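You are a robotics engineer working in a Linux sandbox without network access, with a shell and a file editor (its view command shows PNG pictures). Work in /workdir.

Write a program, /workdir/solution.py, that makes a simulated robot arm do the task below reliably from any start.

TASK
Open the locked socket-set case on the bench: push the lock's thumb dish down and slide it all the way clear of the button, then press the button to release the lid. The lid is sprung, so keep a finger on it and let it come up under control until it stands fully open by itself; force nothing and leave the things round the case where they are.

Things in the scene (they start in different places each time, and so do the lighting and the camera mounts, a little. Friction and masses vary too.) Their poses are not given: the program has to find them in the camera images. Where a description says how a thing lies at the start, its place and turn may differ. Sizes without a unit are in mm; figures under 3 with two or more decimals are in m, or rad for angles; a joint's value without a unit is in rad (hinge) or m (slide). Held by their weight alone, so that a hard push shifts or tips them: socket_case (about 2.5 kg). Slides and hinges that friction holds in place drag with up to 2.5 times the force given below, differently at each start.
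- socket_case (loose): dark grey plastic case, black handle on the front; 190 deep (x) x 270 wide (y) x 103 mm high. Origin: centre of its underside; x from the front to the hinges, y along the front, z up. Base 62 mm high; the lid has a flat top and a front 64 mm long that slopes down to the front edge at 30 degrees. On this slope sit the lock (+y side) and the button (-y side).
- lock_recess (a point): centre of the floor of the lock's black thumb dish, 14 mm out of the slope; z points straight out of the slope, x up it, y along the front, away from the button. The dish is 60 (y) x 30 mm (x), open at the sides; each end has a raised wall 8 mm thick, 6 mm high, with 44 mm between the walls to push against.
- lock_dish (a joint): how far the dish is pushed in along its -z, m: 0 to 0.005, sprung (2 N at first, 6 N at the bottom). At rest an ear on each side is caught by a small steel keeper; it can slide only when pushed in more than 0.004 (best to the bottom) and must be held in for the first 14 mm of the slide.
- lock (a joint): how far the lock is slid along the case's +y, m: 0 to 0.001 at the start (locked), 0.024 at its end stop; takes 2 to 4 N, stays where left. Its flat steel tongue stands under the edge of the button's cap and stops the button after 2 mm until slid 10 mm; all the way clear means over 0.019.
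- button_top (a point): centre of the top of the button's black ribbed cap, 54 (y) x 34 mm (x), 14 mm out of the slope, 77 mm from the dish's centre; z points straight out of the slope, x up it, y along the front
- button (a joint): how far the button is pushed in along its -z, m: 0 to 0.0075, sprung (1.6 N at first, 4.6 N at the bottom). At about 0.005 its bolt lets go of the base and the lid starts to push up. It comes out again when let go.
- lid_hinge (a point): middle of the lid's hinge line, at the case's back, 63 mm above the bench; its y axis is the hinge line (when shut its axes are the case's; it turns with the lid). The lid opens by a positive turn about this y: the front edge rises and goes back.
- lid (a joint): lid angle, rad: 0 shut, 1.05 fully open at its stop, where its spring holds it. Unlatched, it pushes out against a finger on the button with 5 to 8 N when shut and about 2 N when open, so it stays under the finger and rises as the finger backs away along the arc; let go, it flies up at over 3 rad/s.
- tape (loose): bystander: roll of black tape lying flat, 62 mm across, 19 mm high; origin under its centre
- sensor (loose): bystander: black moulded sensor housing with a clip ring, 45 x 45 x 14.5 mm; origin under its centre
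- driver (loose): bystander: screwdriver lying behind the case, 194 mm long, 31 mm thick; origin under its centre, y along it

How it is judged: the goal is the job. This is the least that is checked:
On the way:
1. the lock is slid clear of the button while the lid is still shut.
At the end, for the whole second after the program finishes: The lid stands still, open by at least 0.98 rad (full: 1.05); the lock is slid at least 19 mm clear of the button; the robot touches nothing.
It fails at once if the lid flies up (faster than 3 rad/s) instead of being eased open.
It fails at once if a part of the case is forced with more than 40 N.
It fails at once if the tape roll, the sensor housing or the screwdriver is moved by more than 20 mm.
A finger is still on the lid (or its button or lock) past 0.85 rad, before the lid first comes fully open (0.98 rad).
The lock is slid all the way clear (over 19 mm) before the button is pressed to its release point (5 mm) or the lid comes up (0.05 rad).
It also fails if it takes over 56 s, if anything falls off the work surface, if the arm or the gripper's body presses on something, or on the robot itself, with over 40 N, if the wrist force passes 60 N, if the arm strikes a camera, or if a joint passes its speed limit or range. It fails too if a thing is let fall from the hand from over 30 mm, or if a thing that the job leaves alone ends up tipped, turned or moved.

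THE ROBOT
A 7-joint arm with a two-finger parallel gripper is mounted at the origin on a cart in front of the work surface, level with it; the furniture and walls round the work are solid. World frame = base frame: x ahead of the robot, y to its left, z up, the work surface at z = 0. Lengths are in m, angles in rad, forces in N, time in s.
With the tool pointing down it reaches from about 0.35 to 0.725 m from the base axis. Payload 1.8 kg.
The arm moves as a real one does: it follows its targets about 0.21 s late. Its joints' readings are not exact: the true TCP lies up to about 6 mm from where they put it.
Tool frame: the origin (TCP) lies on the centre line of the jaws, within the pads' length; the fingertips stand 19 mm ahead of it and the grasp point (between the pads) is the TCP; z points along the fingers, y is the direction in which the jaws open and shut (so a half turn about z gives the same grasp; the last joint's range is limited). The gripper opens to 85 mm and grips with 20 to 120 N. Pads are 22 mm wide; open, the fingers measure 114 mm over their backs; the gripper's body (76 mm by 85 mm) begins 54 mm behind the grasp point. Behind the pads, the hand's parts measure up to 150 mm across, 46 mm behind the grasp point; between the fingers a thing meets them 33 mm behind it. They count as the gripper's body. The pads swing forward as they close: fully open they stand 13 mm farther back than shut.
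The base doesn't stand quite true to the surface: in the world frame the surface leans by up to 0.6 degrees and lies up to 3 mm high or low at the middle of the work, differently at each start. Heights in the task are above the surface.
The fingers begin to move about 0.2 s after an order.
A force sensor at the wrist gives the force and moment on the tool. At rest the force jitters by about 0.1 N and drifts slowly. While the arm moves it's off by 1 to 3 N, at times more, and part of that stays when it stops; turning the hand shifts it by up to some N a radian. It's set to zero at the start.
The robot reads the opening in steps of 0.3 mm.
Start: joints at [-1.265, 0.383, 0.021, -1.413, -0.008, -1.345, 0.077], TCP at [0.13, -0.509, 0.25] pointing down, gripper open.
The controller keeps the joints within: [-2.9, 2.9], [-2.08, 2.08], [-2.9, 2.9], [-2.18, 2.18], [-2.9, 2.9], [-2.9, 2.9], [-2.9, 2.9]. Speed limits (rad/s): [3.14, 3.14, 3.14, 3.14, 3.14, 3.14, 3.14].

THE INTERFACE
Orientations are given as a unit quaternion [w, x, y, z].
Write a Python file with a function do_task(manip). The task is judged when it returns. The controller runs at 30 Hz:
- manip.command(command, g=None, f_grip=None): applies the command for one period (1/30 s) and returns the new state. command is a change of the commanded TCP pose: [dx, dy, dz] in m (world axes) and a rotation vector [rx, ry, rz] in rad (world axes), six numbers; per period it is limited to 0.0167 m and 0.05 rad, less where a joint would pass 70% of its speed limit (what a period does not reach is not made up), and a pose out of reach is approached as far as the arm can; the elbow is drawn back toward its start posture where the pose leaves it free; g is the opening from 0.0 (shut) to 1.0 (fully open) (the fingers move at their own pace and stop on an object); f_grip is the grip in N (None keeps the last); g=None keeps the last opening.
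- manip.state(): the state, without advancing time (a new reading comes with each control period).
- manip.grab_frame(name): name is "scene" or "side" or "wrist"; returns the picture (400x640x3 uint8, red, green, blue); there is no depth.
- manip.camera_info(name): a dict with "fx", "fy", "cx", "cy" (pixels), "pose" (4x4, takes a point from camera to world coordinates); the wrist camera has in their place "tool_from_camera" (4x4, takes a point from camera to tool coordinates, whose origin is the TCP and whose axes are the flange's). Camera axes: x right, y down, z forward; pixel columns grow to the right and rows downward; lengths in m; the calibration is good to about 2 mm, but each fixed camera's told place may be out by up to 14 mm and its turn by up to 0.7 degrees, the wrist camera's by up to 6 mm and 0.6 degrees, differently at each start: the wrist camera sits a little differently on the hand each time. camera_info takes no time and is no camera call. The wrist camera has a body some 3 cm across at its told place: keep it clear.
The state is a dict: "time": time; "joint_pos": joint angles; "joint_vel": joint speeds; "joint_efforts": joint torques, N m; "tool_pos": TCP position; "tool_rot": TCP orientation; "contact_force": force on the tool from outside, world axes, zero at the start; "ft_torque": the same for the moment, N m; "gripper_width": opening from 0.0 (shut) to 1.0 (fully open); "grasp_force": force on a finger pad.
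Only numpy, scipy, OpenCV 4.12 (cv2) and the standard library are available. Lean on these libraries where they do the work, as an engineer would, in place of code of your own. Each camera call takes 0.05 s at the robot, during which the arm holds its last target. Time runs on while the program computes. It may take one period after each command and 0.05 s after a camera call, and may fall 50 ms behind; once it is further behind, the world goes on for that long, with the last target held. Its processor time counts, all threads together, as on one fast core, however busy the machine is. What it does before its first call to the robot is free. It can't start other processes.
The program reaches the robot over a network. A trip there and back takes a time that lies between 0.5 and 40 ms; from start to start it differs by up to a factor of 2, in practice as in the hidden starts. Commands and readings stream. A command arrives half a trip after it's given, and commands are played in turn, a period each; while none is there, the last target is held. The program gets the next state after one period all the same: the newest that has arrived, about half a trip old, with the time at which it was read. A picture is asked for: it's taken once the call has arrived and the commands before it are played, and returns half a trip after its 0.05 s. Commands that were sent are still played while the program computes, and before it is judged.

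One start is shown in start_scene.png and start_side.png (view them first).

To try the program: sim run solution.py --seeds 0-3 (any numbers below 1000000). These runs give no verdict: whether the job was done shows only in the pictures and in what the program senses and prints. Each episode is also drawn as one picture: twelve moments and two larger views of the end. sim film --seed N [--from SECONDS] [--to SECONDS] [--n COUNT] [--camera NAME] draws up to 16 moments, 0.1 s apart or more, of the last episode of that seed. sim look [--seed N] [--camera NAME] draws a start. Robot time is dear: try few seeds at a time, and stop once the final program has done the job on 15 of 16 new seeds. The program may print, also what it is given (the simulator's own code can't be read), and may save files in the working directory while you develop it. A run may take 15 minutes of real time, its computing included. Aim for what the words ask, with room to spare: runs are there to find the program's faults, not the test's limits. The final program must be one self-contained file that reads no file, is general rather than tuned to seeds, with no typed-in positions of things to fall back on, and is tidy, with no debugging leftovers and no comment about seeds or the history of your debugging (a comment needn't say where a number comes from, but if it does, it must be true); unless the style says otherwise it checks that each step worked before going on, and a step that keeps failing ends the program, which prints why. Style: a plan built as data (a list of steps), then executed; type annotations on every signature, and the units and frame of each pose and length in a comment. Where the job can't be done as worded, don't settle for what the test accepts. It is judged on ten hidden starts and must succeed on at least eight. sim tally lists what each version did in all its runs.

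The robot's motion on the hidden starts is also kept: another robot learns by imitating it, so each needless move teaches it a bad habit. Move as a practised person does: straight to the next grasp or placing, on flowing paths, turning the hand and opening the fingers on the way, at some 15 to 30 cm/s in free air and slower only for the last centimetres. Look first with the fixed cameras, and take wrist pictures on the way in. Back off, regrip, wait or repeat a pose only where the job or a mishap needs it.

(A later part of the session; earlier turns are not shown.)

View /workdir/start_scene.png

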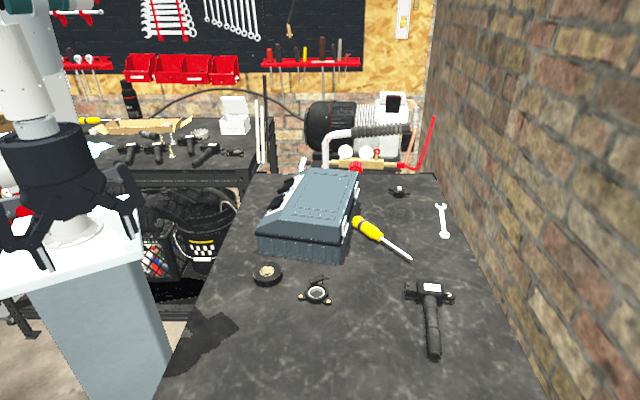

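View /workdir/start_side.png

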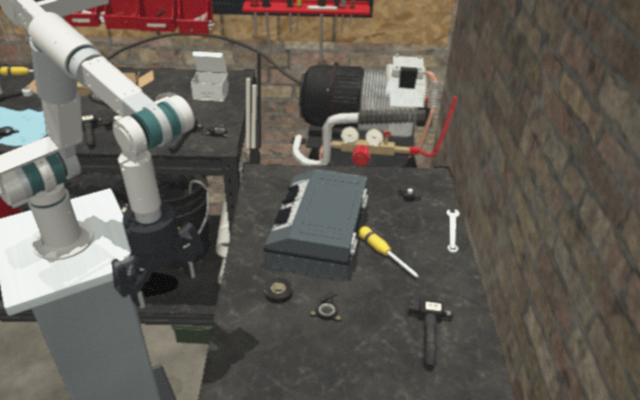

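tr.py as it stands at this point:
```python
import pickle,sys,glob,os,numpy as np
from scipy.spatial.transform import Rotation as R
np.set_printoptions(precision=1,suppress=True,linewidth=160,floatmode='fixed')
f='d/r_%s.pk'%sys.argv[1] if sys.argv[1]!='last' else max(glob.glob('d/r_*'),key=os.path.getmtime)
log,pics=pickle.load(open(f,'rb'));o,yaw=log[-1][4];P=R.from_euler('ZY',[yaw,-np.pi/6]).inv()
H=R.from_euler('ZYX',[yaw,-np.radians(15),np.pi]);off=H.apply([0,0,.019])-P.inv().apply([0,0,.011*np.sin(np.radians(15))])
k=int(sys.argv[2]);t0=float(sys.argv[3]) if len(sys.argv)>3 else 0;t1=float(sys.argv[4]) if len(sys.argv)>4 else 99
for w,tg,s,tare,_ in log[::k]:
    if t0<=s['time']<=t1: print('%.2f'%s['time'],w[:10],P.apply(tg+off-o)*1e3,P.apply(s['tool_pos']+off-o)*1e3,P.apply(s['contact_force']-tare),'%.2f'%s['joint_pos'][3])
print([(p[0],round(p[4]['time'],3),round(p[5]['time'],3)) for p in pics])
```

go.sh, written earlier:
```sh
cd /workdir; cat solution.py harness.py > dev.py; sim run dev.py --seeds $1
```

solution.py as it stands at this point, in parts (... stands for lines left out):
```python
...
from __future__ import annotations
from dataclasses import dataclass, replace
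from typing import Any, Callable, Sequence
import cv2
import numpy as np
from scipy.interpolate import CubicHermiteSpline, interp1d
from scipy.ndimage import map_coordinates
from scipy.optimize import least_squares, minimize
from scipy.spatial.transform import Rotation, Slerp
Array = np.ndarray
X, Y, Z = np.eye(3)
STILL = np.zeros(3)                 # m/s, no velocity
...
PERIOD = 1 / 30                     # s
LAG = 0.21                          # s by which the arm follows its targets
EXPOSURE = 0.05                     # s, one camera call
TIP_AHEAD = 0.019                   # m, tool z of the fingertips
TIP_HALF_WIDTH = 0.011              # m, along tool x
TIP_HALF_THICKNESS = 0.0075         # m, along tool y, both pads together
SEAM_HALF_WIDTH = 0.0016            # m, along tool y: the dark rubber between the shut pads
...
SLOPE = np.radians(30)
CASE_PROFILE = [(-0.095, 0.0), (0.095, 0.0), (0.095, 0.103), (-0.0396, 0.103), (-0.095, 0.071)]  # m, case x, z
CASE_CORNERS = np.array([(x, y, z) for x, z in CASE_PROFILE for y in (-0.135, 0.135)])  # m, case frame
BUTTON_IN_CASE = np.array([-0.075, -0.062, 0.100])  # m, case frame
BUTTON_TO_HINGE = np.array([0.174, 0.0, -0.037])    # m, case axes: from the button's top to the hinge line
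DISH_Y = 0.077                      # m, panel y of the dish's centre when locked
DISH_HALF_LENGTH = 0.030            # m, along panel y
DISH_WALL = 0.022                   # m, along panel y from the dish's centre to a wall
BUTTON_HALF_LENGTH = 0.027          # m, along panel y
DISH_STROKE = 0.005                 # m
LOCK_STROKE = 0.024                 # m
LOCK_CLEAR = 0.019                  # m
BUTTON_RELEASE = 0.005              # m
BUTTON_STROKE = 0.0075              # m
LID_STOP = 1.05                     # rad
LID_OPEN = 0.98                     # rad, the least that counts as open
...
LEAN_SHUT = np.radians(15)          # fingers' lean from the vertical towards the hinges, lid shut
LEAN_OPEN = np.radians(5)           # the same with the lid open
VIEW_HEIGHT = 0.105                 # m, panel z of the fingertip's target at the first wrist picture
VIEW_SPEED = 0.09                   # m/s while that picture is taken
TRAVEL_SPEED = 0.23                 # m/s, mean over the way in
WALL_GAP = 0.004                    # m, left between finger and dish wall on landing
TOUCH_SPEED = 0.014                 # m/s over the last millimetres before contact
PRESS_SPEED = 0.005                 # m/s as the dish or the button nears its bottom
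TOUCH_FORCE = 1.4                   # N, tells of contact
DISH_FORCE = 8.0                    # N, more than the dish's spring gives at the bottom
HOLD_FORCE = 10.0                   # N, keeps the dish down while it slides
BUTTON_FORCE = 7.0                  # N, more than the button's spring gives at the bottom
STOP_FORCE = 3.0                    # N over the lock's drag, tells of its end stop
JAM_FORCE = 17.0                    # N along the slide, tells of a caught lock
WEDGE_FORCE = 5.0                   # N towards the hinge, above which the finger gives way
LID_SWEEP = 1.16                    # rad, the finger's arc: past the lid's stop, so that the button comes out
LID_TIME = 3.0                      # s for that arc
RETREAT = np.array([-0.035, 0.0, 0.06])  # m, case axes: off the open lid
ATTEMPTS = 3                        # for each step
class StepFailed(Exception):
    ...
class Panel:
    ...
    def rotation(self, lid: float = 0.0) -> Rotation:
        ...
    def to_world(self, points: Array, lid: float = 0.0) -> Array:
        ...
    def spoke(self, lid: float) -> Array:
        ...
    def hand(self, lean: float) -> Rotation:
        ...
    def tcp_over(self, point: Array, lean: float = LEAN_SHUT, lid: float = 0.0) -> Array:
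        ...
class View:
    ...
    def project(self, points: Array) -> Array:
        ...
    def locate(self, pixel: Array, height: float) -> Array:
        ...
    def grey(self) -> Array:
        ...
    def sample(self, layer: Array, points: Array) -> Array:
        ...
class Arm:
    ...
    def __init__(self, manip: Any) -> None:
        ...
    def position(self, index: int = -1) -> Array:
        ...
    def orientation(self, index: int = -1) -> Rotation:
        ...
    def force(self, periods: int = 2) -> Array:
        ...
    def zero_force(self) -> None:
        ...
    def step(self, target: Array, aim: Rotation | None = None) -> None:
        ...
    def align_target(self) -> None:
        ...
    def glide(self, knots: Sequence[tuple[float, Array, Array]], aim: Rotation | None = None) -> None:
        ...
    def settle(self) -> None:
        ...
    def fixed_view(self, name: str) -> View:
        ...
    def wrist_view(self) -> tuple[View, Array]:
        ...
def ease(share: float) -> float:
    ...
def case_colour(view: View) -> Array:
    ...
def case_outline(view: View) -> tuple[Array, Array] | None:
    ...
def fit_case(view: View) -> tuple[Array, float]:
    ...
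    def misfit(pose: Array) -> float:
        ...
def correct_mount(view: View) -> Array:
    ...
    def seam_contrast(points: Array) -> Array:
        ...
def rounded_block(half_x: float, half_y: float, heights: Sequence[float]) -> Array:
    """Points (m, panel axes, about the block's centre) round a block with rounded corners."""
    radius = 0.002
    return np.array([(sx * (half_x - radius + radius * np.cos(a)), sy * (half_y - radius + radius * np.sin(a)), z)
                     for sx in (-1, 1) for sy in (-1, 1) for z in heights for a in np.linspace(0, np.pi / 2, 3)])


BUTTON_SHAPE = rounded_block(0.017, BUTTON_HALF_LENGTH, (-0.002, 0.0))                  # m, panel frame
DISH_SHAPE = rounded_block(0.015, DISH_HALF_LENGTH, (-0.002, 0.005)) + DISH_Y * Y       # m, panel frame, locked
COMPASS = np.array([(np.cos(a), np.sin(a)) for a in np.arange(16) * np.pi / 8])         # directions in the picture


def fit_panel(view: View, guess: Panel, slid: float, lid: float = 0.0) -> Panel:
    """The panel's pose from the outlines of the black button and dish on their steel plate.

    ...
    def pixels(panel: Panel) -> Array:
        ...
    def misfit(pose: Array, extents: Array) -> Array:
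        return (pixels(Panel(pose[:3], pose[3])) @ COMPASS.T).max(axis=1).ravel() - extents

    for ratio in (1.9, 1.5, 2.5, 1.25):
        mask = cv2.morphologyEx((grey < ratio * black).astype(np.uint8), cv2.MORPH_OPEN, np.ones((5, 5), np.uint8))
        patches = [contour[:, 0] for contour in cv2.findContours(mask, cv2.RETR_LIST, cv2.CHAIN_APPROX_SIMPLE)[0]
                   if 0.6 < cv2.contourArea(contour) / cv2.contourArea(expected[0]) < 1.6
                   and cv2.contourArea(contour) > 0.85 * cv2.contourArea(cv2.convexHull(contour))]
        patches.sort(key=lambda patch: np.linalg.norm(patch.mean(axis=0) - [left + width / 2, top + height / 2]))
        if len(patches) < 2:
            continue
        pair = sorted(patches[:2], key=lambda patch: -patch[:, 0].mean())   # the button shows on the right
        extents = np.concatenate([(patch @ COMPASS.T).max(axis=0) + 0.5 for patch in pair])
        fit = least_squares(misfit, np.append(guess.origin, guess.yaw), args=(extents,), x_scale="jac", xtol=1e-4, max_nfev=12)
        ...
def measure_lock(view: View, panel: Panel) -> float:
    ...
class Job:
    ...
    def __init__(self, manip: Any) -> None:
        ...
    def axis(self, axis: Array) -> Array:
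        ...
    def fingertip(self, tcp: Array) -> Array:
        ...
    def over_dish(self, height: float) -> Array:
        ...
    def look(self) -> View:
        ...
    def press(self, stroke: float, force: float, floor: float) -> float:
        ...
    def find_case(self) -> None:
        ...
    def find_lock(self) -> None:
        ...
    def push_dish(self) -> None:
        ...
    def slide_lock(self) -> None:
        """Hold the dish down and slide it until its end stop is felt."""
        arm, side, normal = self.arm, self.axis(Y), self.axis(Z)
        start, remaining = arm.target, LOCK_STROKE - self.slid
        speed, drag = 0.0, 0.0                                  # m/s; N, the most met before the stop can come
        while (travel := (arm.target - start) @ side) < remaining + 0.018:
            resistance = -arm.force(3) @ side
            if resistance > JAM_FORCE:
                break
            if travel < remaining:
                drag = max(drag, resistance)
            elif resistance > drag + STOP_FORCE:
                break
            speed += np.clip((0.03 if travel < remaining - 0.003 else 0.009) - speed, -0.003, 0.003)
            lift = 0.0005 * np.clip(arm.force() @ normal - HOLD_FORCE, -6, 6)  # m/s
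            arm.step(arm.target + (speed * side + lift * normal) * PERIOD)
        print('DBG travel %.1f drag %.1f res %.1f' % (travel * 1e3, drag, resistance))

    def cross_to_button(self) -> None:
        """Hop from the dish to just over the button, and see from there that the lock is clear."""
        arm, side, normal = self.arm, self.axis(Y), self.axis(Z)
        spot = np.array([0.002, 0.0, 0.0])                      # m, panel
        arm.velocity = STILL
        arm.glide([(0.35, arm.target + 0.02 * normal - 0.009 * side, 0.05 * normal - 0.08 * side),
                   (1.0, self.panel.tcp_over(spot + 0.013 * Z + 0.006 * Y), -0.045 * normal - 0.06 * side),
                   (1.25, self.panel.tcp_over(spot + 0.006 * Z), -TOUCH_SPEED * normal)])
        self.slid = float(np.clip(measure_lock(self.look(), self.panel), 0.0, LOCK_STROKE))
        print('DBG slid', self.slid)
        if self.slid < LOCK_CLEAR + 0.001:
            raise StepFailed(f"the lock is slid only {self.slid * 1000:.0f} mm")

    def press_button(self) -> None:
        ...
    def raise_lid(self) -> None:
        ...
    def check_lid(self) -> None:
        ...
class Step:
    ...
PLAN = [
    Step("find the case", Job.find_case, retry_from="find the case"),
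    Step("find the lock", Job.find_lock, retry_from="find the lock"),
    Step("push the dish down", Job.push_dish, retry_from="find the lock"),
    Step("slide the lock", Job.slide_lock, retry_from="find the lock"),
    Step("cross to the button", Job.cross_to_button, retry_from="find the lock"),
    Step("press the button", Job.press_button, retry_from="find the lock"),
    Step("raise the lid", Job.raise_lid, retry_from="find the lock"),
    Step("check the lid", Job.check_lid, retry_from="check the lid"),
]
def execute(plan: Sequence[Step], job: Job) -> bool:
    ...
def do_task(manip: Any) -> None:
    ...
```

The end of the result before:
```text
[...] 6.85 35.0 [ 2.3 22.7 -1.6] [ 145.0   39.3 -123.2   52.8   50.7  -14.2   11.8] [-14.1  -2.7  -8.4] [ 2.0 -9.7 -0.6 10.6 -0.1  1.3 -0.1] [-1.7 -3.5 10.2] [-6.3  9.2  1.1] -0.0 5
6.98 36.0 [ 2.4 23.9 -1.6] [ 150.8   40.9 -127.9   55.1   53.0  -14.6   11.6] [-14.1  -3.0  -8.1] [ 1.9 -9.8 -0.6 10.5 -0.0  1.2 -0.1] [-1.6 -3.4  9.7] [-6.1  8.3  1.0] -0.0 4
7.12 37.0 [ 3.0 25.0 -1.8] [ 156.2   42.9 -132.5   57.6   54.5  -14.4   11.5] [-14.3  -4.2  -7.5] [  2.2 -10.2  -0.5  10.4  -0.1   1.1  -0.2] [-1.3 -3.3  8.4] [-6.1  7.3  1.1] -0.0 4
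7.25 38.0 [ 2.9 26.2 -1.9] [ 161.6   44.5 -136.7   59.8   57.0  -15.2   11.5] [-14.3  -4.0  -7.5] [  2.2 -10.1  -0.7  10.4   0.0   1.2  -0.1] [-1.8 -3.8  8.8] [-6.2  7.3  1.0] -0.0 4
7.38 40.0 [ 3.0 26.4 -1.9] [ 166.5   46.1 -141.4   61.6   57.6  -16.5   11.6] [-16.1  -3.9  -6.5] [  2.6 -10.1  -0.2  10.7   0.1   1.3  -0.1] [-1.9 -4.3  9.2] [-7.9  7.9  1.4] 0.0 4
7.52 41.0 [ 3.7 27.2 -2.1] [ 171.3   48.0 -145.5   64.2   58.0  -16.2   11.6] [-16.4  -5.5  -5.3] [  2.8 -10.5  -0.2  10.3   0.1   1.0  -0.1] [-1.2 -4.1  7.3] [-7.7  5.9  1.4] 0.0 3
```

```bash
cd /workdir; for s in 0 1 2 3 4 5 6 7 8 9; do f=$(sim look --seed $s --camera wrist | awk '{print $2}'); mv $f L/wrist_$s.png; done
python3 - <<'E'
from solution import *
import pickle
c=pickle.load(open('d/p1_0.pk','rb'))['wi'];v=View(None,c,c['tool_from_camera'])
P=np.array([[x,s*y,z] for s in(-1,1) for x,y,z in[(11,42.5,6),(11,50,6),(-11,42.5,6),(11,42.5,-31.5),(11,50,-31.5)]])*1e-3
px=v.project(P);print(px.round(1))
T=[]
for s in range(10):
    I=cv2.resize(cv2.imread(f'L/wrist_{s}.png'),None,fx=2,fy=2,interpolation=cv2.INTER_CUBIC)
    for p in px: cv2.circle(I,tuple(int(a) for a in p*2+.5),2,(0,0,255),-1)
    T.append(np.hstack([I[480:800,340:540],I[480:800,960:1240]]))
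T+=[T[0]*0]*2
cv2.imwrite('pics/v.png',np.vstack([np.hstack(T[i:i+3]) for i in(0,3,6,9)]))
E
```

View /workdir/pics/v.png

```text
[[255.3 269.6]
 [231.7 269.6]
 [257.9 330. ]
 [234.  338. ]
 [202.4 338. ]
 [522.2 269.8]
 [545.7 269.8]
 [513.4 330.2]
 [591.5 338.3]
 [623.  338.3]]
```

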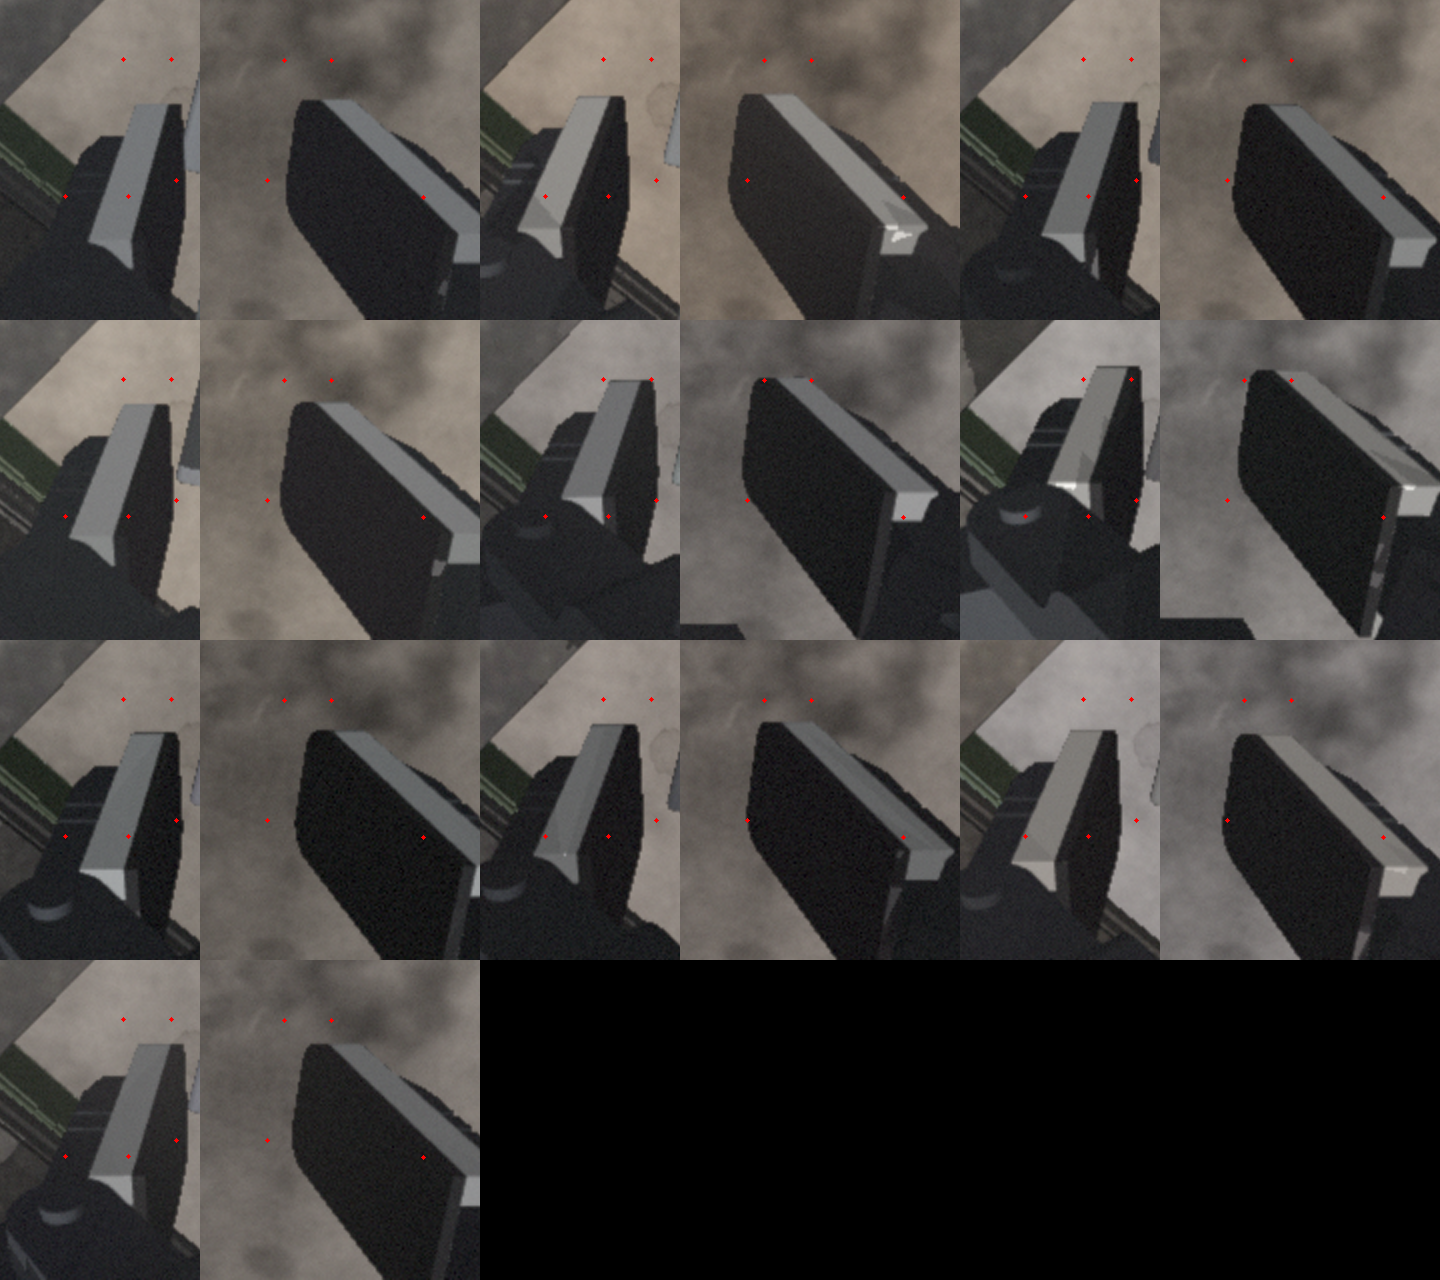

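```bash
cd /workdir; cat > g3.py <<'E'
from solution import *
import pickle,glob
np.set_printoptions(precision=2,suppress=True,linewidth=160)
def W(s):
    T=np.eye(4);T[:3,:3]=Rotation.from_quat(np.roll(s['tool_rot'],-1)).as_matrix();T[:3,3]=s['tool_pos'];return T
V=[]
def add(I,c,T,pan,lid,sl,tag):
    v=View(I,c,T);g=v.grey();ex=v.project(pan.to_world(BUTTON_SHAPE,lid)).astype(np.float32);A=cv2.contourArea(cv2.convexHull(ex));ce=ex.mean(0).astype(int)
    bl=np.median(g[ce[1]-12:ce[1],ce[0]-10:ce[0]+10])
    cs=[k[:,0] for k in cv2.findContours(cv2.morphologyEx((g<bl*1.8).astype(np.uint8),cv2.MORPH_OPEN,np.ones((3,3))),cv2.RETR_LIST,cv2.CHAIN_APPROX_SIMPLE)[0] if .6*A<cv2.contourArea(k)<1.6*A and cv2.contourArea(k)>.88*cv2.contourArea(cv2.convexHull(k))]
    print(tag,len(cs),bl)
    if len(cs)!=2: return
    cs.sort(key=lambda k:-k[:,0].mean());V.append((v,np.concatenate([(k@COMPASS.T).max(0)+.5 for k in cs]),pan,lid,sl,tag))
for f in sorted(glob.glob('d/r_*')):
    log,pics=pickle.load(open(f,'rb'));w=[p for p in pics if p[0]=='wrist'];M=correct_mount(View(w[0][2],w[0][3],w[0][3]['tool_from_camera']));pan=Panel(*log[-1][4])
    for p,lid,sl in[(w[0],0,.0005),(w[-1],1.05,.024)]:
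        T=W(p[5]);T[:3,3]=.25*T[:3,3]+.75*p[4]['tool_pos'];add(p[2],p[3],T@M,pan,lid,sl,f)
D=pickle.load(open('d/p1_0.pk','rb'))
for I,s in D['w']:
    M=correct_mount(View(I,D['wi'],D['wi']['tool_from_camera']));add(I,D['wi'],W(s)@M,Panel(np.array([.466,-.196,.097]),-.775),0,.0005,'p1')
def blk(hx,hy,zs,r): return np.array([(sx*(hx-r+r*np.cos(a)),sy*(hy-r+r*np.sin(a)),z) for sx in(-1,1) for sy in(-1,1) for z in zs for a in np.linspace(0,np.pi/2,3)])*1e-3
def res(g,q,v):
    sh=[blk(17,27,(-g[0],0),2),np.vstack([blk(15,30,(-g[1],g[2]),2),blk(15-g[3],30-g[3],(6,),2)])+(DISH_Y+v[4])*Y]
    P=Panel(v[2].origin+q[:3]*1e-3,v[2].yaw+q[3]*1e-3)
    return np.concatenate([(v[0].project(P.to_world(s,v[3]))@COMPASS.T).max(0) for s in sh])-v[1]-q[4]
r=least_squares(lambda x:np.concatenate([res(x[:4],x[4+5*i:9+5*i],v) for i,v in enumerate(V)]),np.r_[3,4,3,2,np.zeros(5*len(V))],loss='soft_l1')
print(r.x[:4],r.fun.std())
for v,q in zip(V,r.x[4:].reshape(-1,5)): print(v[5],v[3],v[2].rotation().inv().apply(q[:3]),q[3:])
E
python3 g3.py
```

```text
d/r_0.2074.pk 2 43.9431
d/r_0.2074.pk 2 50.52411
d/r_0.2392.pk 2 73.730835
d/r_0.2392.pk 2 64.99086
p1 2 44.760265
p1 2 41.931442
p1 1 36.421608
p1 1 38.03032
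p1 1 30.076164
[2.51 2.92 4.39 0.29] 0.6366465861563665
d/r_0.2074.pk 0 [ 0.85  0.55 -4.62] [0.38 0.82]
d/r_0.2074.pk 1.05 [-1.32  6.11 -6.93] [-22.18   0.65]
d/r_0.2392.pk 0 [-0.13 -0.03 -1.77] [-0.75 -0.16]
d/r_0.2392.pk 1.05 [-1.62  6.93 -4.94] [-41.44   0.34]
p1 0 [ 1.51  1.04 -0.29] [-1.16  0.86]
p1 0 [2.24 1.02 0.3 ] [0.2  0.89]
```

```bash
cd /workdir; python3 - <<'E'
s=open('solution.py').read()
def rep(a,b):
    global s
    assert s.count(a)==1,a
    s=s.replace(a,b)
rep("(-0.002, 0.0))","(-0.003, 0.0))");rep("(-0.002, 0.005))","(-0.003, 0.0045))")
rep('''        return (pixels(Panel(pose[:3], pose[3])) @ COMPASS.T).max(axis=1).ravel() - extents
''','''        """Pixel errors for an origin (m, world), a yaw (rad) and an allowance for blurred edges (pixels)."""
        return (pixels(Panel(pose[:3], pose[3])) @ COMPASS.T).max(axis=1).ravel() - pose[4] - extents
''')
rep("np.append(guess.origin, guess.yaw)","[*guess.origin, guess.yaw, 0.0]")
a=s.index('        start, remaining = arm.target, LOCK');b=s.index("            lift = 0.0005")
s=s[:a]+'''        start, remaining = arm.position(), LOCK_STROKE - self.slid
        speed, drag = 0.0, 0.0                                  # m/s; N, the most met before the stop can come
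        # The arm yields sideways under load, so the way made is taken from the readings.
        while (travel := (arm.position() - start) @ side) < remaining + 0.012:
            resistance = -arm.force(3) @ side
            if resistance > JAM_FORCE or (arm.target - arm.position()) @ side > 0.03:
                break
            if travel < remaining - 0.002:
                drag = max(drag, resistance)
            elif resistance > drag + STOP_FORCE:
                break
            speed += np.clip((0.03 if travel < remaining - 0.004 else 0.012) - speed, -0.004, 0.004)
'''+s[b:]
rep('''        arm.glide([(0.35, arm.target + 0.02 * normal - 0.009 * side, 0.05 * normal - 0.08 * side),''','''        lift_off = self.panel.tcp_over(np.array([0.0, self.fingertip(arm.position())[1] - 0.006, 0.014]))
        arm.glide([(0.35, lift_off, 0.05 * normal - 0.08 * side),''')
open('solution.py','w').write(s)
h=open('harness.py').read()
h=h.replace("        key=","        r.grab_frame('scene');r.grab_frame('side')\n        key=")
open('harness.py','w').write(h)
E
rm d/r_*; bash go.sh 1; python3 tr.py last 2 5 9.2
cat > df.py <<'E'
import pickle,sys,cv2,numpy as np,glob
T=[]
for k in sys.argv[1:]:
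    log,pics=pickle.load(open('d/r_%s.pk'%k,'rb'))
    for a,b in[(pics[0],pics[-2]),(pics[1],pics[-1])]:
        A,B=[cv2.cvtColor(p[2],cv2.COLOR_RGB2GRAY).astype(float)[150:330,220:440] for p in(a,b)]
        T.append(cv2.resize(np.clip(np.dstack([A,A,B])*(110/np.median(A)),0,255).astype(np.uint8),None,fx=4,fy=4,interpolation=cv2.INTER_CUBIC))
cv2.imwrite('pics/v.png',np.vstack([np.hstack(T[i:i+2]) for i in range(0,len(T),2)]))
E
python3 df.py 0.2392
```

View /workdir/pics/v.png

```text
seed 1: ran (15.6 s)
  peaks (forces smoothed over 0.04 s; joint_speed as a share of its limit): {'wrist_N': 10.99, 'joint_speed': 0.19}
  printed:
    DBG [(array([ 0.579 , -0.2409, -0.6505]), np.float64(0.9568010347747529)), (array([ 0.5749, -0.2523, -0.6597]), np.float64(0.9718917803251615))]
    DBG mount [5.3253 3.4    2.298 ] Panel(origin=array([ 0.4858, -0.2346,  0.0939]), yaw=np.float64(-0.6447209324633018)) [ 6.0926 15.46   -6.1044]
    DBG dish give 5.8 err 1.5 [-1.7165 88.9612 -3.515 ]
    DBG travel 35.5 drag 3.3 res 4.9
    DBG slid 0.022250000000000002
    DBG button give 5.9 [ 3.8172  0.5174 -5.1606]
    DBG relief 1.3 push 6.7
    DBG lid 1.056 [ 1.7499 14.2723 -1.8119]
    The lid stands open and the lock is slid 22 mm.
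    rec 0.2392
seed 1 drawn, picture: /workdir/pics/film_6_1.png
1 run
5.03 push_dish [-2.6 88.0 -4.5] [-1.3 88.9 -3.5] [ 0.5 -0.9  5.3] -1.80
5.09 push_dish [-2.6 88.0 -4.8] [-1.3 88.9 -4.0] [ 0.3 -0.9  5.9] -1.80
5.16 push_dish [-2.6 88.0 -5.1] [-1.4 88.9 -4.4] [ 0.6 -1.0  6.0] -1.79
5.22 push_dish [-2.6 88.0 -5.5] [-1.3 88.9 -4.8] [ 0.3 -0.6  7.0] -1.79
5.29 push_dish [-2.6 88.0 -5.8] [-1.3 89.0 -5.0] [ 0.1 -1.4  8.4] -1.79
5.36 slide_lock [-2.6 88.4 -5.8] [-1.6 89.0 -5.3] [-0.0 -1.2  8.3] -1.79
5.42 slide_lock [-2.6 89.3 -5.9] [-1.7 89.0 -5.5] [-0.2 -1.3  9.4] -1.79
5.49 slide_lock [-2.6 90.8 -5.9] [-1.7 89.0 -5.6] [-0.2 -1.4 10.2] -1.79
5.56 slide_lock [-2.6 92.7 -5.9] [-1.7 89.0 -5.7] [-0.2 -1.9 11.1] -1.79
5.62 slide_lock [-2.6 94.7 -5.9] [-1.4 89.3 -5.9] [-0.6 -2.2 10.8] -1.79
5.69 slide_lock [-2.6 96.7 -5.8] [-0.7 89.9 -6.2] [-0.3 -2.3  9.7] -1.78
5.76 slide_lock [-2.6 98.7 -5.8] [-0.1 90.3 -6.5] [-0.7 -2.0 10.2] -1.78
5.83 slide_lock [ -2.6 100.7  -5.8] [ 0.5 90.9 -6.8] [-0.1 -2.8  8.9] -1.78
5.89 slide_lock [ -2.6 102.7  -5.9] [ 0.8 91.2 -7.0] [-0.6 -2.4  8.3] -1.78
5.96 slide_lock [ -2.6 104.7  -5.9] [ 1.0 91.4 -7.1] [-0.9 -2.7  8.7] -1.77
6.03 slide_lock [ -2.6 106.7  -6.0] [ 1.4 91.8 -7.2] [-0.6 -3.3  8.3] -1.77
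6.09 slide_lock [ -2.6 108.7  -6.0] [ 2.0 93.3 -7.4] [ 0.1 -2.8  7.9] -1.77
6.16 slide_lock [ -2.6 110.7  -6.1] [ 2.3 95.1 -7.5] [ 0.4 -2.8  7.3] -1.76
6.22 slide_lock [ -2.6 112.7  -6.2] [ 2.4 97.0 -7.5] [-0.0 -2.8  8.3] -1.76
6.29 slide_lock [ -2.6 114.7  -6.3] [ 2.5 99.0 -7.6] [ 0.3 -3.1  7.6] -1.76
6.36 slide_lock [ -2.6 116.7  -6.3] [  2.5 101.0  -7.7] [-0.1 -3.1  7.7] -1.75
6.42 slide_lock [ -2.6 118.7  -6.4] [  2.5 103.0  -7.8] [ 0.5 -2.4  8.0] -1.75
6.49 slide_lock [ -2.6 120.7  -6.5] [  2.5 105.0  -7.8] [ 0.3 -3.4  7.2] -1.75
6.56 slide_lock [ -2.6 122.7  -6.6] [  2.6 107.0  -7.9] [ 0.2 -2.9  8.0] -1.75
6.62 slide_lock [ -2.6 124.7  -6.6] [  2.6 109.1  -8.0] [ 0.3 -2.9  7.7] -1.74
6.69 slide_lock [ -2.6 126.3  -6.7] [  2.6 111.1  -8.1] [ 0.5 -3.9  8.5] -1.74
6.76 slide_lock [ -2.6 127.4  -6.8] [  2.6 113.1  -8.1] [ 0.5 -3.2  8.1] -1.74
6.83 slide_lock [ -2.6 128.2  -6.8] [  2.6 115.1  -8.2] [-0.2 -3.0  7.6] -1.73
6.89 slide_lock [ -2.6 129.0  -6.9] [  2.6 116.4  -8.3] [ 0.1 -4.0  7.8] -1.73
6.96 slide_lock [ -2.6 129.8  -7.0] [  3.2 117.1  -8.5] [ 0.3 -3.4  7.6] -1.73
7.03 slide_lock [ -2.6 130.6  -7.1] [  3.7 117.7  -8.6] [ 1.1 -3.8  7.1] -1.73
7.09 slide_lock [ -2.6 131.4  -7.2] [  4.1 118.2  -8.7] [ 1.2 -4.0  6.7] -1.72
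7.16 slide_lock [ -2.6 132.2  -7.3] [  4.3 118.6  -8.9] [ 0.9 -4.0  6.6] -1.72
7.22 slide_lock [ -2.6 133.0  -7.4] [  4.5 119.1  -9.0] [ 1.4 -4.7  6.2] -1.72
7.29 slide_lock [ -2.6 133.8  -7.5] [  4.8 119.5  -9.1] [ 1.8 -4.8  6.2] -1.72
7.36 slide_lock [ -2.6 134.6  -7.6] [  5.1 120.1  -9.3] [ 1.4 -4.9  6.8] -1.72
7.42 slide_lock [ -2.6 135.4  -7.7] [  5.4 120.6  -9.4] [ 1.5 -4.7  6.3] -1.72
7.49 slide_lock [ -2.6 136.2  -7.9] [  5.7 121.2  -9.6] [ 1.6 -4.5  6.4] -1.71
7.56 slide_lock [ -2.6 137.0  -8.0] [  6.0 121.7  -9.7] [ 1.4 -4.7  6.2] -1.71
7.62 slide_lock [ -2.6 137.8  -8.1] [  6.2 122.3  -9.8] [ 1.4 -4.5  6.2] -1.71
7.69 slide_lock [ -2.6 138.6  -8.2] [  6.5 122.9 -10.0] [ 1.9 -4.9  6.0] -1.71
7.76 slide_lock [ -2.6 139.4  -8.4] [  6.7 123.5 -10.1] [ 2.6 -5.1  6.3] -1.71
7.83 slide_lock [ -2.6 140.2  -8.5] [  6.9 124.2 -10.2] [ 2.0 -4.5  6.8] -1.71
7.89 cross_to_b [ -2.6 140.3  -8.1] [  7.1 124.9 -10.3] [ 2.1 -4.7  6.0] -1.70
7.96 cross_to_b [ -2.0 137.9  -5.2] [  7.0 125.9 -10.5] [ 2.3 -4.1  5.8] -1.70
8.03 cross_to_b [ -1.3 133.8  -0.3] [  6.8 126.5 -10.3] [ 1.8 -4.0  6.2] -1.70
8.09 cross_to_b [ -0.4 128.6   5.3] [  6.6 126.4 -10.1] [ 3.0 -3.3  5.1] -1.70
8.16 cross_to_b [  0.2 123.0  10.6] [  6.9 126.6  -7.8] [ 3.8 -2.3  2.5] -1.70
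8.22 cross_to_b [  0.4 117.5  14.6] [  5.1 127.9  -3.5] [ 1.6 -1.6 -1.1] -1.70
8.29 cross_to_b [  0.5 109.7  17.3] [  1.6 129.1   1.6] [ 0.4 -1.9  1.5] -1.71
8.36 cross_to_b [ 0.6 99.0 19.3] [ -1.2 132.0   7.7] [-0.6 -1.2  1.5] -1.72
8.43 cross_to_b [ 0.9 86.1 20.6] [ -1.0 126.6  12.0] [0.9 0.5 0.7] -1.73
8.49 cross_to_b [ 1.1 71.8 21.2] [  0.6 115.9  15.1] [ 0.7  1.0 -0.4] -1.74
8.56 cross_to_b [ 1.4 57.1 21.1] [  0.2 104.7  17.4] [-0.5  0.8  0.5] -1.75
8.62 cross_to_b [ 1.7 42.7 20.5] [ 1.1 92.1 18.9] [0.4 1.6 0.3] -1.77
8.69 cross_to_b [ 2.0 29.4 19.2] [ 1.8 78.5 19.6] [ 0.1 -0.1 -0.5] -1.78
8.76 cross_to_b [ 2.2 18.2 17.3] [ 2.2 64.4 19.7] [ 1.5  0.6 -0.3] -1.79
8.82 cross_to_b [ 2.3  9.8 15.0] [ 2.8 50.5 19.1] [ 1.7 -0.6 -0.4] -1.80
8.89 cross_to_b [ 2.4  4.9 12.1] [ 3.3 37.1 17.9] [ 0.2 -1.4 -0.5] -1.81
8.96 cross_to_b [2.4 2.2 9.7] [ 4.0 23.9 16.0] [ 0.2 -0.9  0.5] -1.82
9.03 cross_to_b [2.4 0.7 7.9] [ 4.3 14.6 14.1] [ 0.7 -1.6 -0.3] -1.83
9.09 cross_to_b [2.4 0.1 6.5] [ 4.4 10.3 12.6] [ 0.1 -0.2  0.1] -1.83
[('scene', 0.0, 0.058), ('side', 0.058, 0.125), ('wrist', 2.825, 2.892), ('wrist', 9.125, 9.192), ('wrist', 14.092, 14.158), ('scene', 14.158, 14.225), ('side', 14.225, 14.292)]
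```

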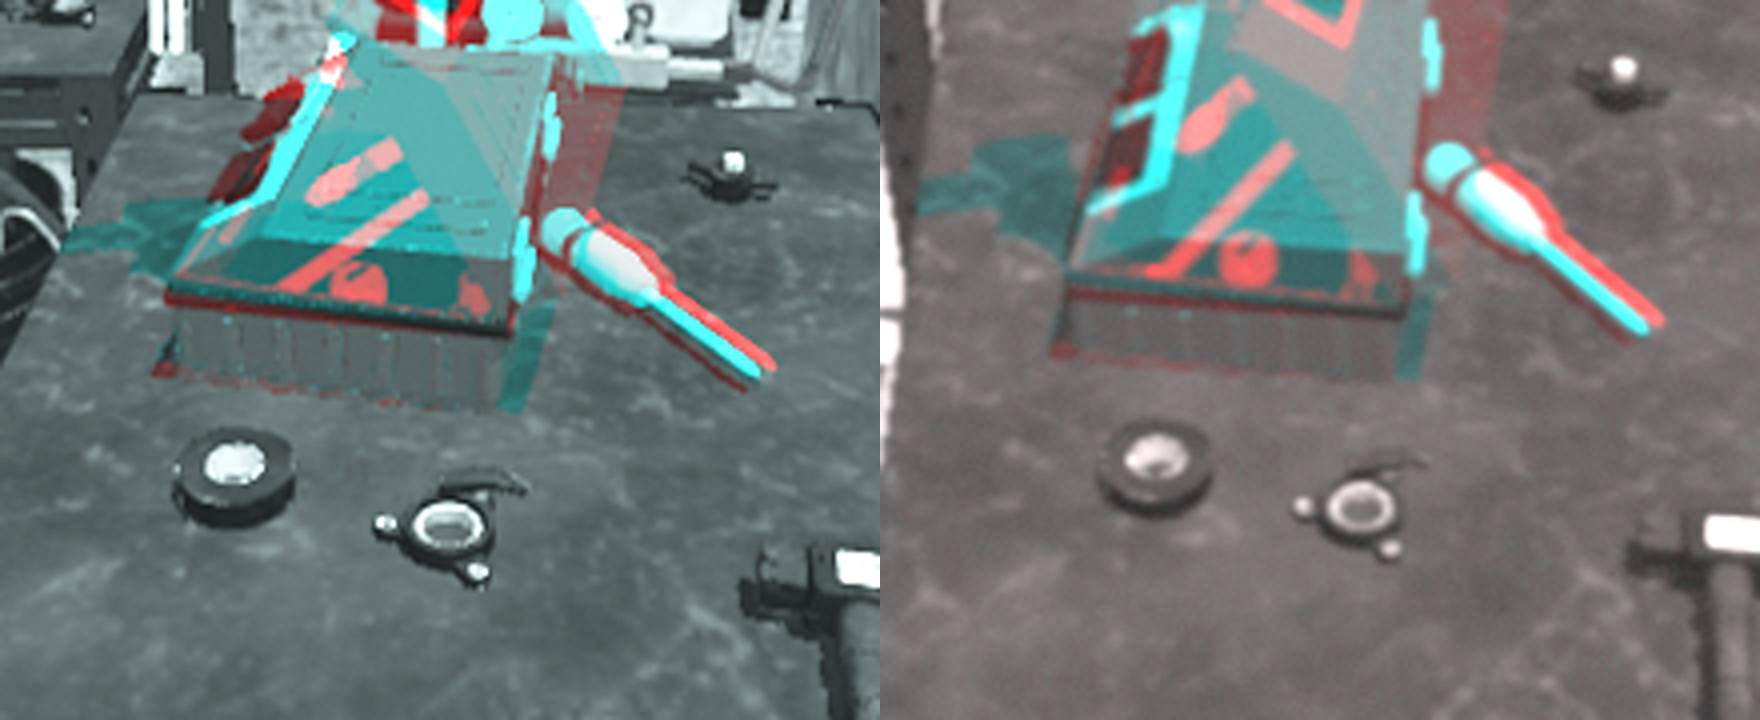

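```bash
cd /workdir; sim film --seed 1 --from 0 --to 15 --n 16 --camera side; python3 - <<'E'
import cv2,glob,os,numpy as np
f=max(glob.glob('pics/part_1*'),key=os.path.getmtime);I=cv2.imread(f);print(I.shape)
T=[cv2.resize(I[225*(i//4)+85:225*(i//4)+180,300*(i%4)+100:300*(i%4)+225],None,fx=3,fy=3,interpolation=cv2.INTER_CUBIC) for i in range(16)]
A=cv2.cvtColor(T[0],cv2.COLOR_BGR2GRAY)
T=[np.clip(np.dstack([A,A,cv2.cvtColor(t,cv2.COLOR_BGR2GRAY)])*2.2,0,255).astype(np.uint8) for t in T]
cv2.imwrite('pics/v.png',np.vstack([np.hstack(T[i:i+4]) for i in range(0,16,4)]))
E
python3 tr.py last 3 10
```

View /workdir/pics/v.png

```text
picture: /workdir/pics/part_2_1.png
(675, 1200, 3)
10.09 press_butt [ 2.4  0.0 -6.3] [ 2.7  0.7 -4.3] [0.3 1.0 4.1] -1.83
10.19 press_butt [ 2.4  0.0 -6.8] [ 4.2  0.5 -5.2] [1.3 1.1 7.3] -1.83
10.29 raise_lid [ 2.8  0.0 -6.3] [ 3.4  0.5 -6.2] [1.0 0.6 6.8] -1.83
10.39 raise_lid [ 4.1  0.0 -5.0] [ 3.0  0.6 -6.5] [-0.1  0.2  7.3] -1.83
10.49 raise_lid [ 6.2  0.0 -2.8] [ 3.3  0.6 -6.4] [-0.6  0.1  7.5] -1.83
10.59 raise_lid [9.0 0.0 0.0] [ 4.0  0.6 -5.6] [-0.7  0.4  7.4] -1.82
10.69 raise_lid [12.6  0.0  3.5] [ 5.4  0.6 -4.3] [-0.6 -0.4  7.5] -1.81
10.79 raise_lid [17.0  0.0  7.4] [ 7.4  0.6 -2.3] [-1.3  0.5  7.6] -1.80
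10.89 raise_lid [22.1  0.0 11.7] [10.8  0.5  0.8] [-1.2  0.4  7.5] -1.79
10.99 raise_lid [28.0  0.0 16.3] [15.1  0.4  4.5] [-0.2 -0.1  7.7] -1.77
11.09 raise_lid [34.6  0.0 20.9] [20.2  0.3  8.6] [-0.7 -1.0  8.2] -1.75
11.19 raise_lid [41.8  0.0 25.5] [26.0  0.1 13.0] [-1.0 -0.0  8.7] -1.73
11.29 raise_lid [49.9  0.0 30.7] [32.7 -0.0 17.6] [-0.9  0.2  8.0] -1.71
11.39 raise_lid [58.7  0.0 35.8] [40.9 -0.3 22.8] [ 0.2 -0.2  5.2] -1.68
11.49 raise_lid [68.2  0.0 40.4] [50.4 -0.8 28.5] [1.1 0.4 3.8] -1.64
11.59 raise_lid [78.1  0.0 44.5] [60.2 -1.1 33.9] [ 0.6 -0.1  4.3] -1.61
11.69 raise_lid [88.3  0.0 48.1] [69.6 -1.5 38.4] [0.8 0.2 2.8] -1.57
11.79 raise_lid [98.7  0.0 51.0] [79.5 -1.9 42.4] [2.1 1.4 2.9] -1.53
11.89 raise_lid [109.2   0.0  53.4] [89.8 -2.3 46.0] [1.8 0.9 4.0] -1.48
11.99 raise_lid [119.6   0.0  55.0] [100.2  -2.8  48.9] [ 3.3 -0.2  1.2] -1.44
12.09 raise_lid [129.9   0.0  56.1] [110.8  -3.4  51.1] [2.0 0.7 0.2] -1.39
12.19 raise_lid [139.8   0.0  56.6] [121.8  -3.9  52.7] [ 1.6 -0.4  2.8] -1.34
12.29 raise_lid [149.2   0.0  56.6] [132.7  -4.5  53.5] [ 2.8 -0.6  1.0] -1.29
12.39 raise_lid [158.1   0.0  56.2] [142.5  -5.0  54.0] [ 2.8 -0.8  0.1] -1.25
12.49 raise_lid [166.2   0.0  55.4] [151.9  -5.2  53.9] [ 1.8 -1.2  1.3] -1.20
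12.59 raise_lid [173.6   0.0  54.4] [160.6  -5.0  53.4] [1.9 0.5 0.3] -1.15
12.69 raise_lid [180.1   0.0  53.2] [168.6  -4.6  52.7] [ 1.9 -0.9  1.1] -1.11
12.79 raise_lid [185.5   0.0  52.1] [173.4  -3.6  52.5] [-0.1 -1.6  0.7] -1.06
12.89 raise_lid [189.9   0.0  51.0] [178.4   0.8  50.7] [ 0.4  1.1 -0.5] -1.03
12.99 raise_lid [193.2   0.0  50.2] [183.8   2.9  49.8] [ 1.0  0.8 -0.3] -0.99
13.09 raise_lid [195.2   0.0  49.7] [188.3   3.3  49.0] [-0.6  1.9  0.0] -0.96
13.19 raise_lid [195.9   0.0  49.5] [192.3   2.1  48.7] [-0.1  0.8  0.2] -0.94
13.29 raise_lid [196.0   0.0  54.6] [195.0   0.6  48.4] [ 0.1  1.4 -0.1] -0.93
13.39 raise_lid [196.0   0.0  67.4] [196.3  -1.5  49.4] [-0.6  1.2 -0.3] -0.92
13.49 raise_lid [195.9   0.0  84.1] [195.3  -2.1  52.4] [-1.1 -0.4 -1.0] -0.92
13.59 raise_lid [195.8   0.0 100.9] [196.0  -1.3  64.0] [-0.0 -0.6 -1.0] -0.92
13.69 raise_lid [195.6   0.0 113.8] [196.9  -1.0  80.3] [ 0.5  0.5 -1.5] -0.92
13.79 raise_lid [195.6   0.0 118.9] [197.5  -1.0  96.3] [ 0.7  0.4 -0.2] -0.92
13.89 check_lid [195.6   0.0 118.9] [197.6   0.1 108.6] [ 0.6  0.1 -0.2] -0.91
13.99 check_lid [195.6   0.0 118.9] [197.2   1.1 114.6] [0.4 1.1 0.1] -0.91
14.09 check_lid [195.6   0.0 118.9] [196.8   1.8 116.7] [0.2 0.8 0.2] -0.91
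[('scene', 0.0, 0.058), ('side', 0.058, 0.125), ('wrist', 2.825, 2.892), ('wrist', 9.125, 9.192), ('wrist', 14.092, 14.158), ('scene', 14.158, 14.225), ('side', 14.225, 14.292)]
Traceback (most recent call last):
  File "<stdin>", line 3, in <module>
cv2.error: OpenCV(4.12.0) /io/opencv/modules/imgproc/src/resize.cpp:4208: error: (-215:Assertion failed) !ssize.empty() in function 'resize'
```

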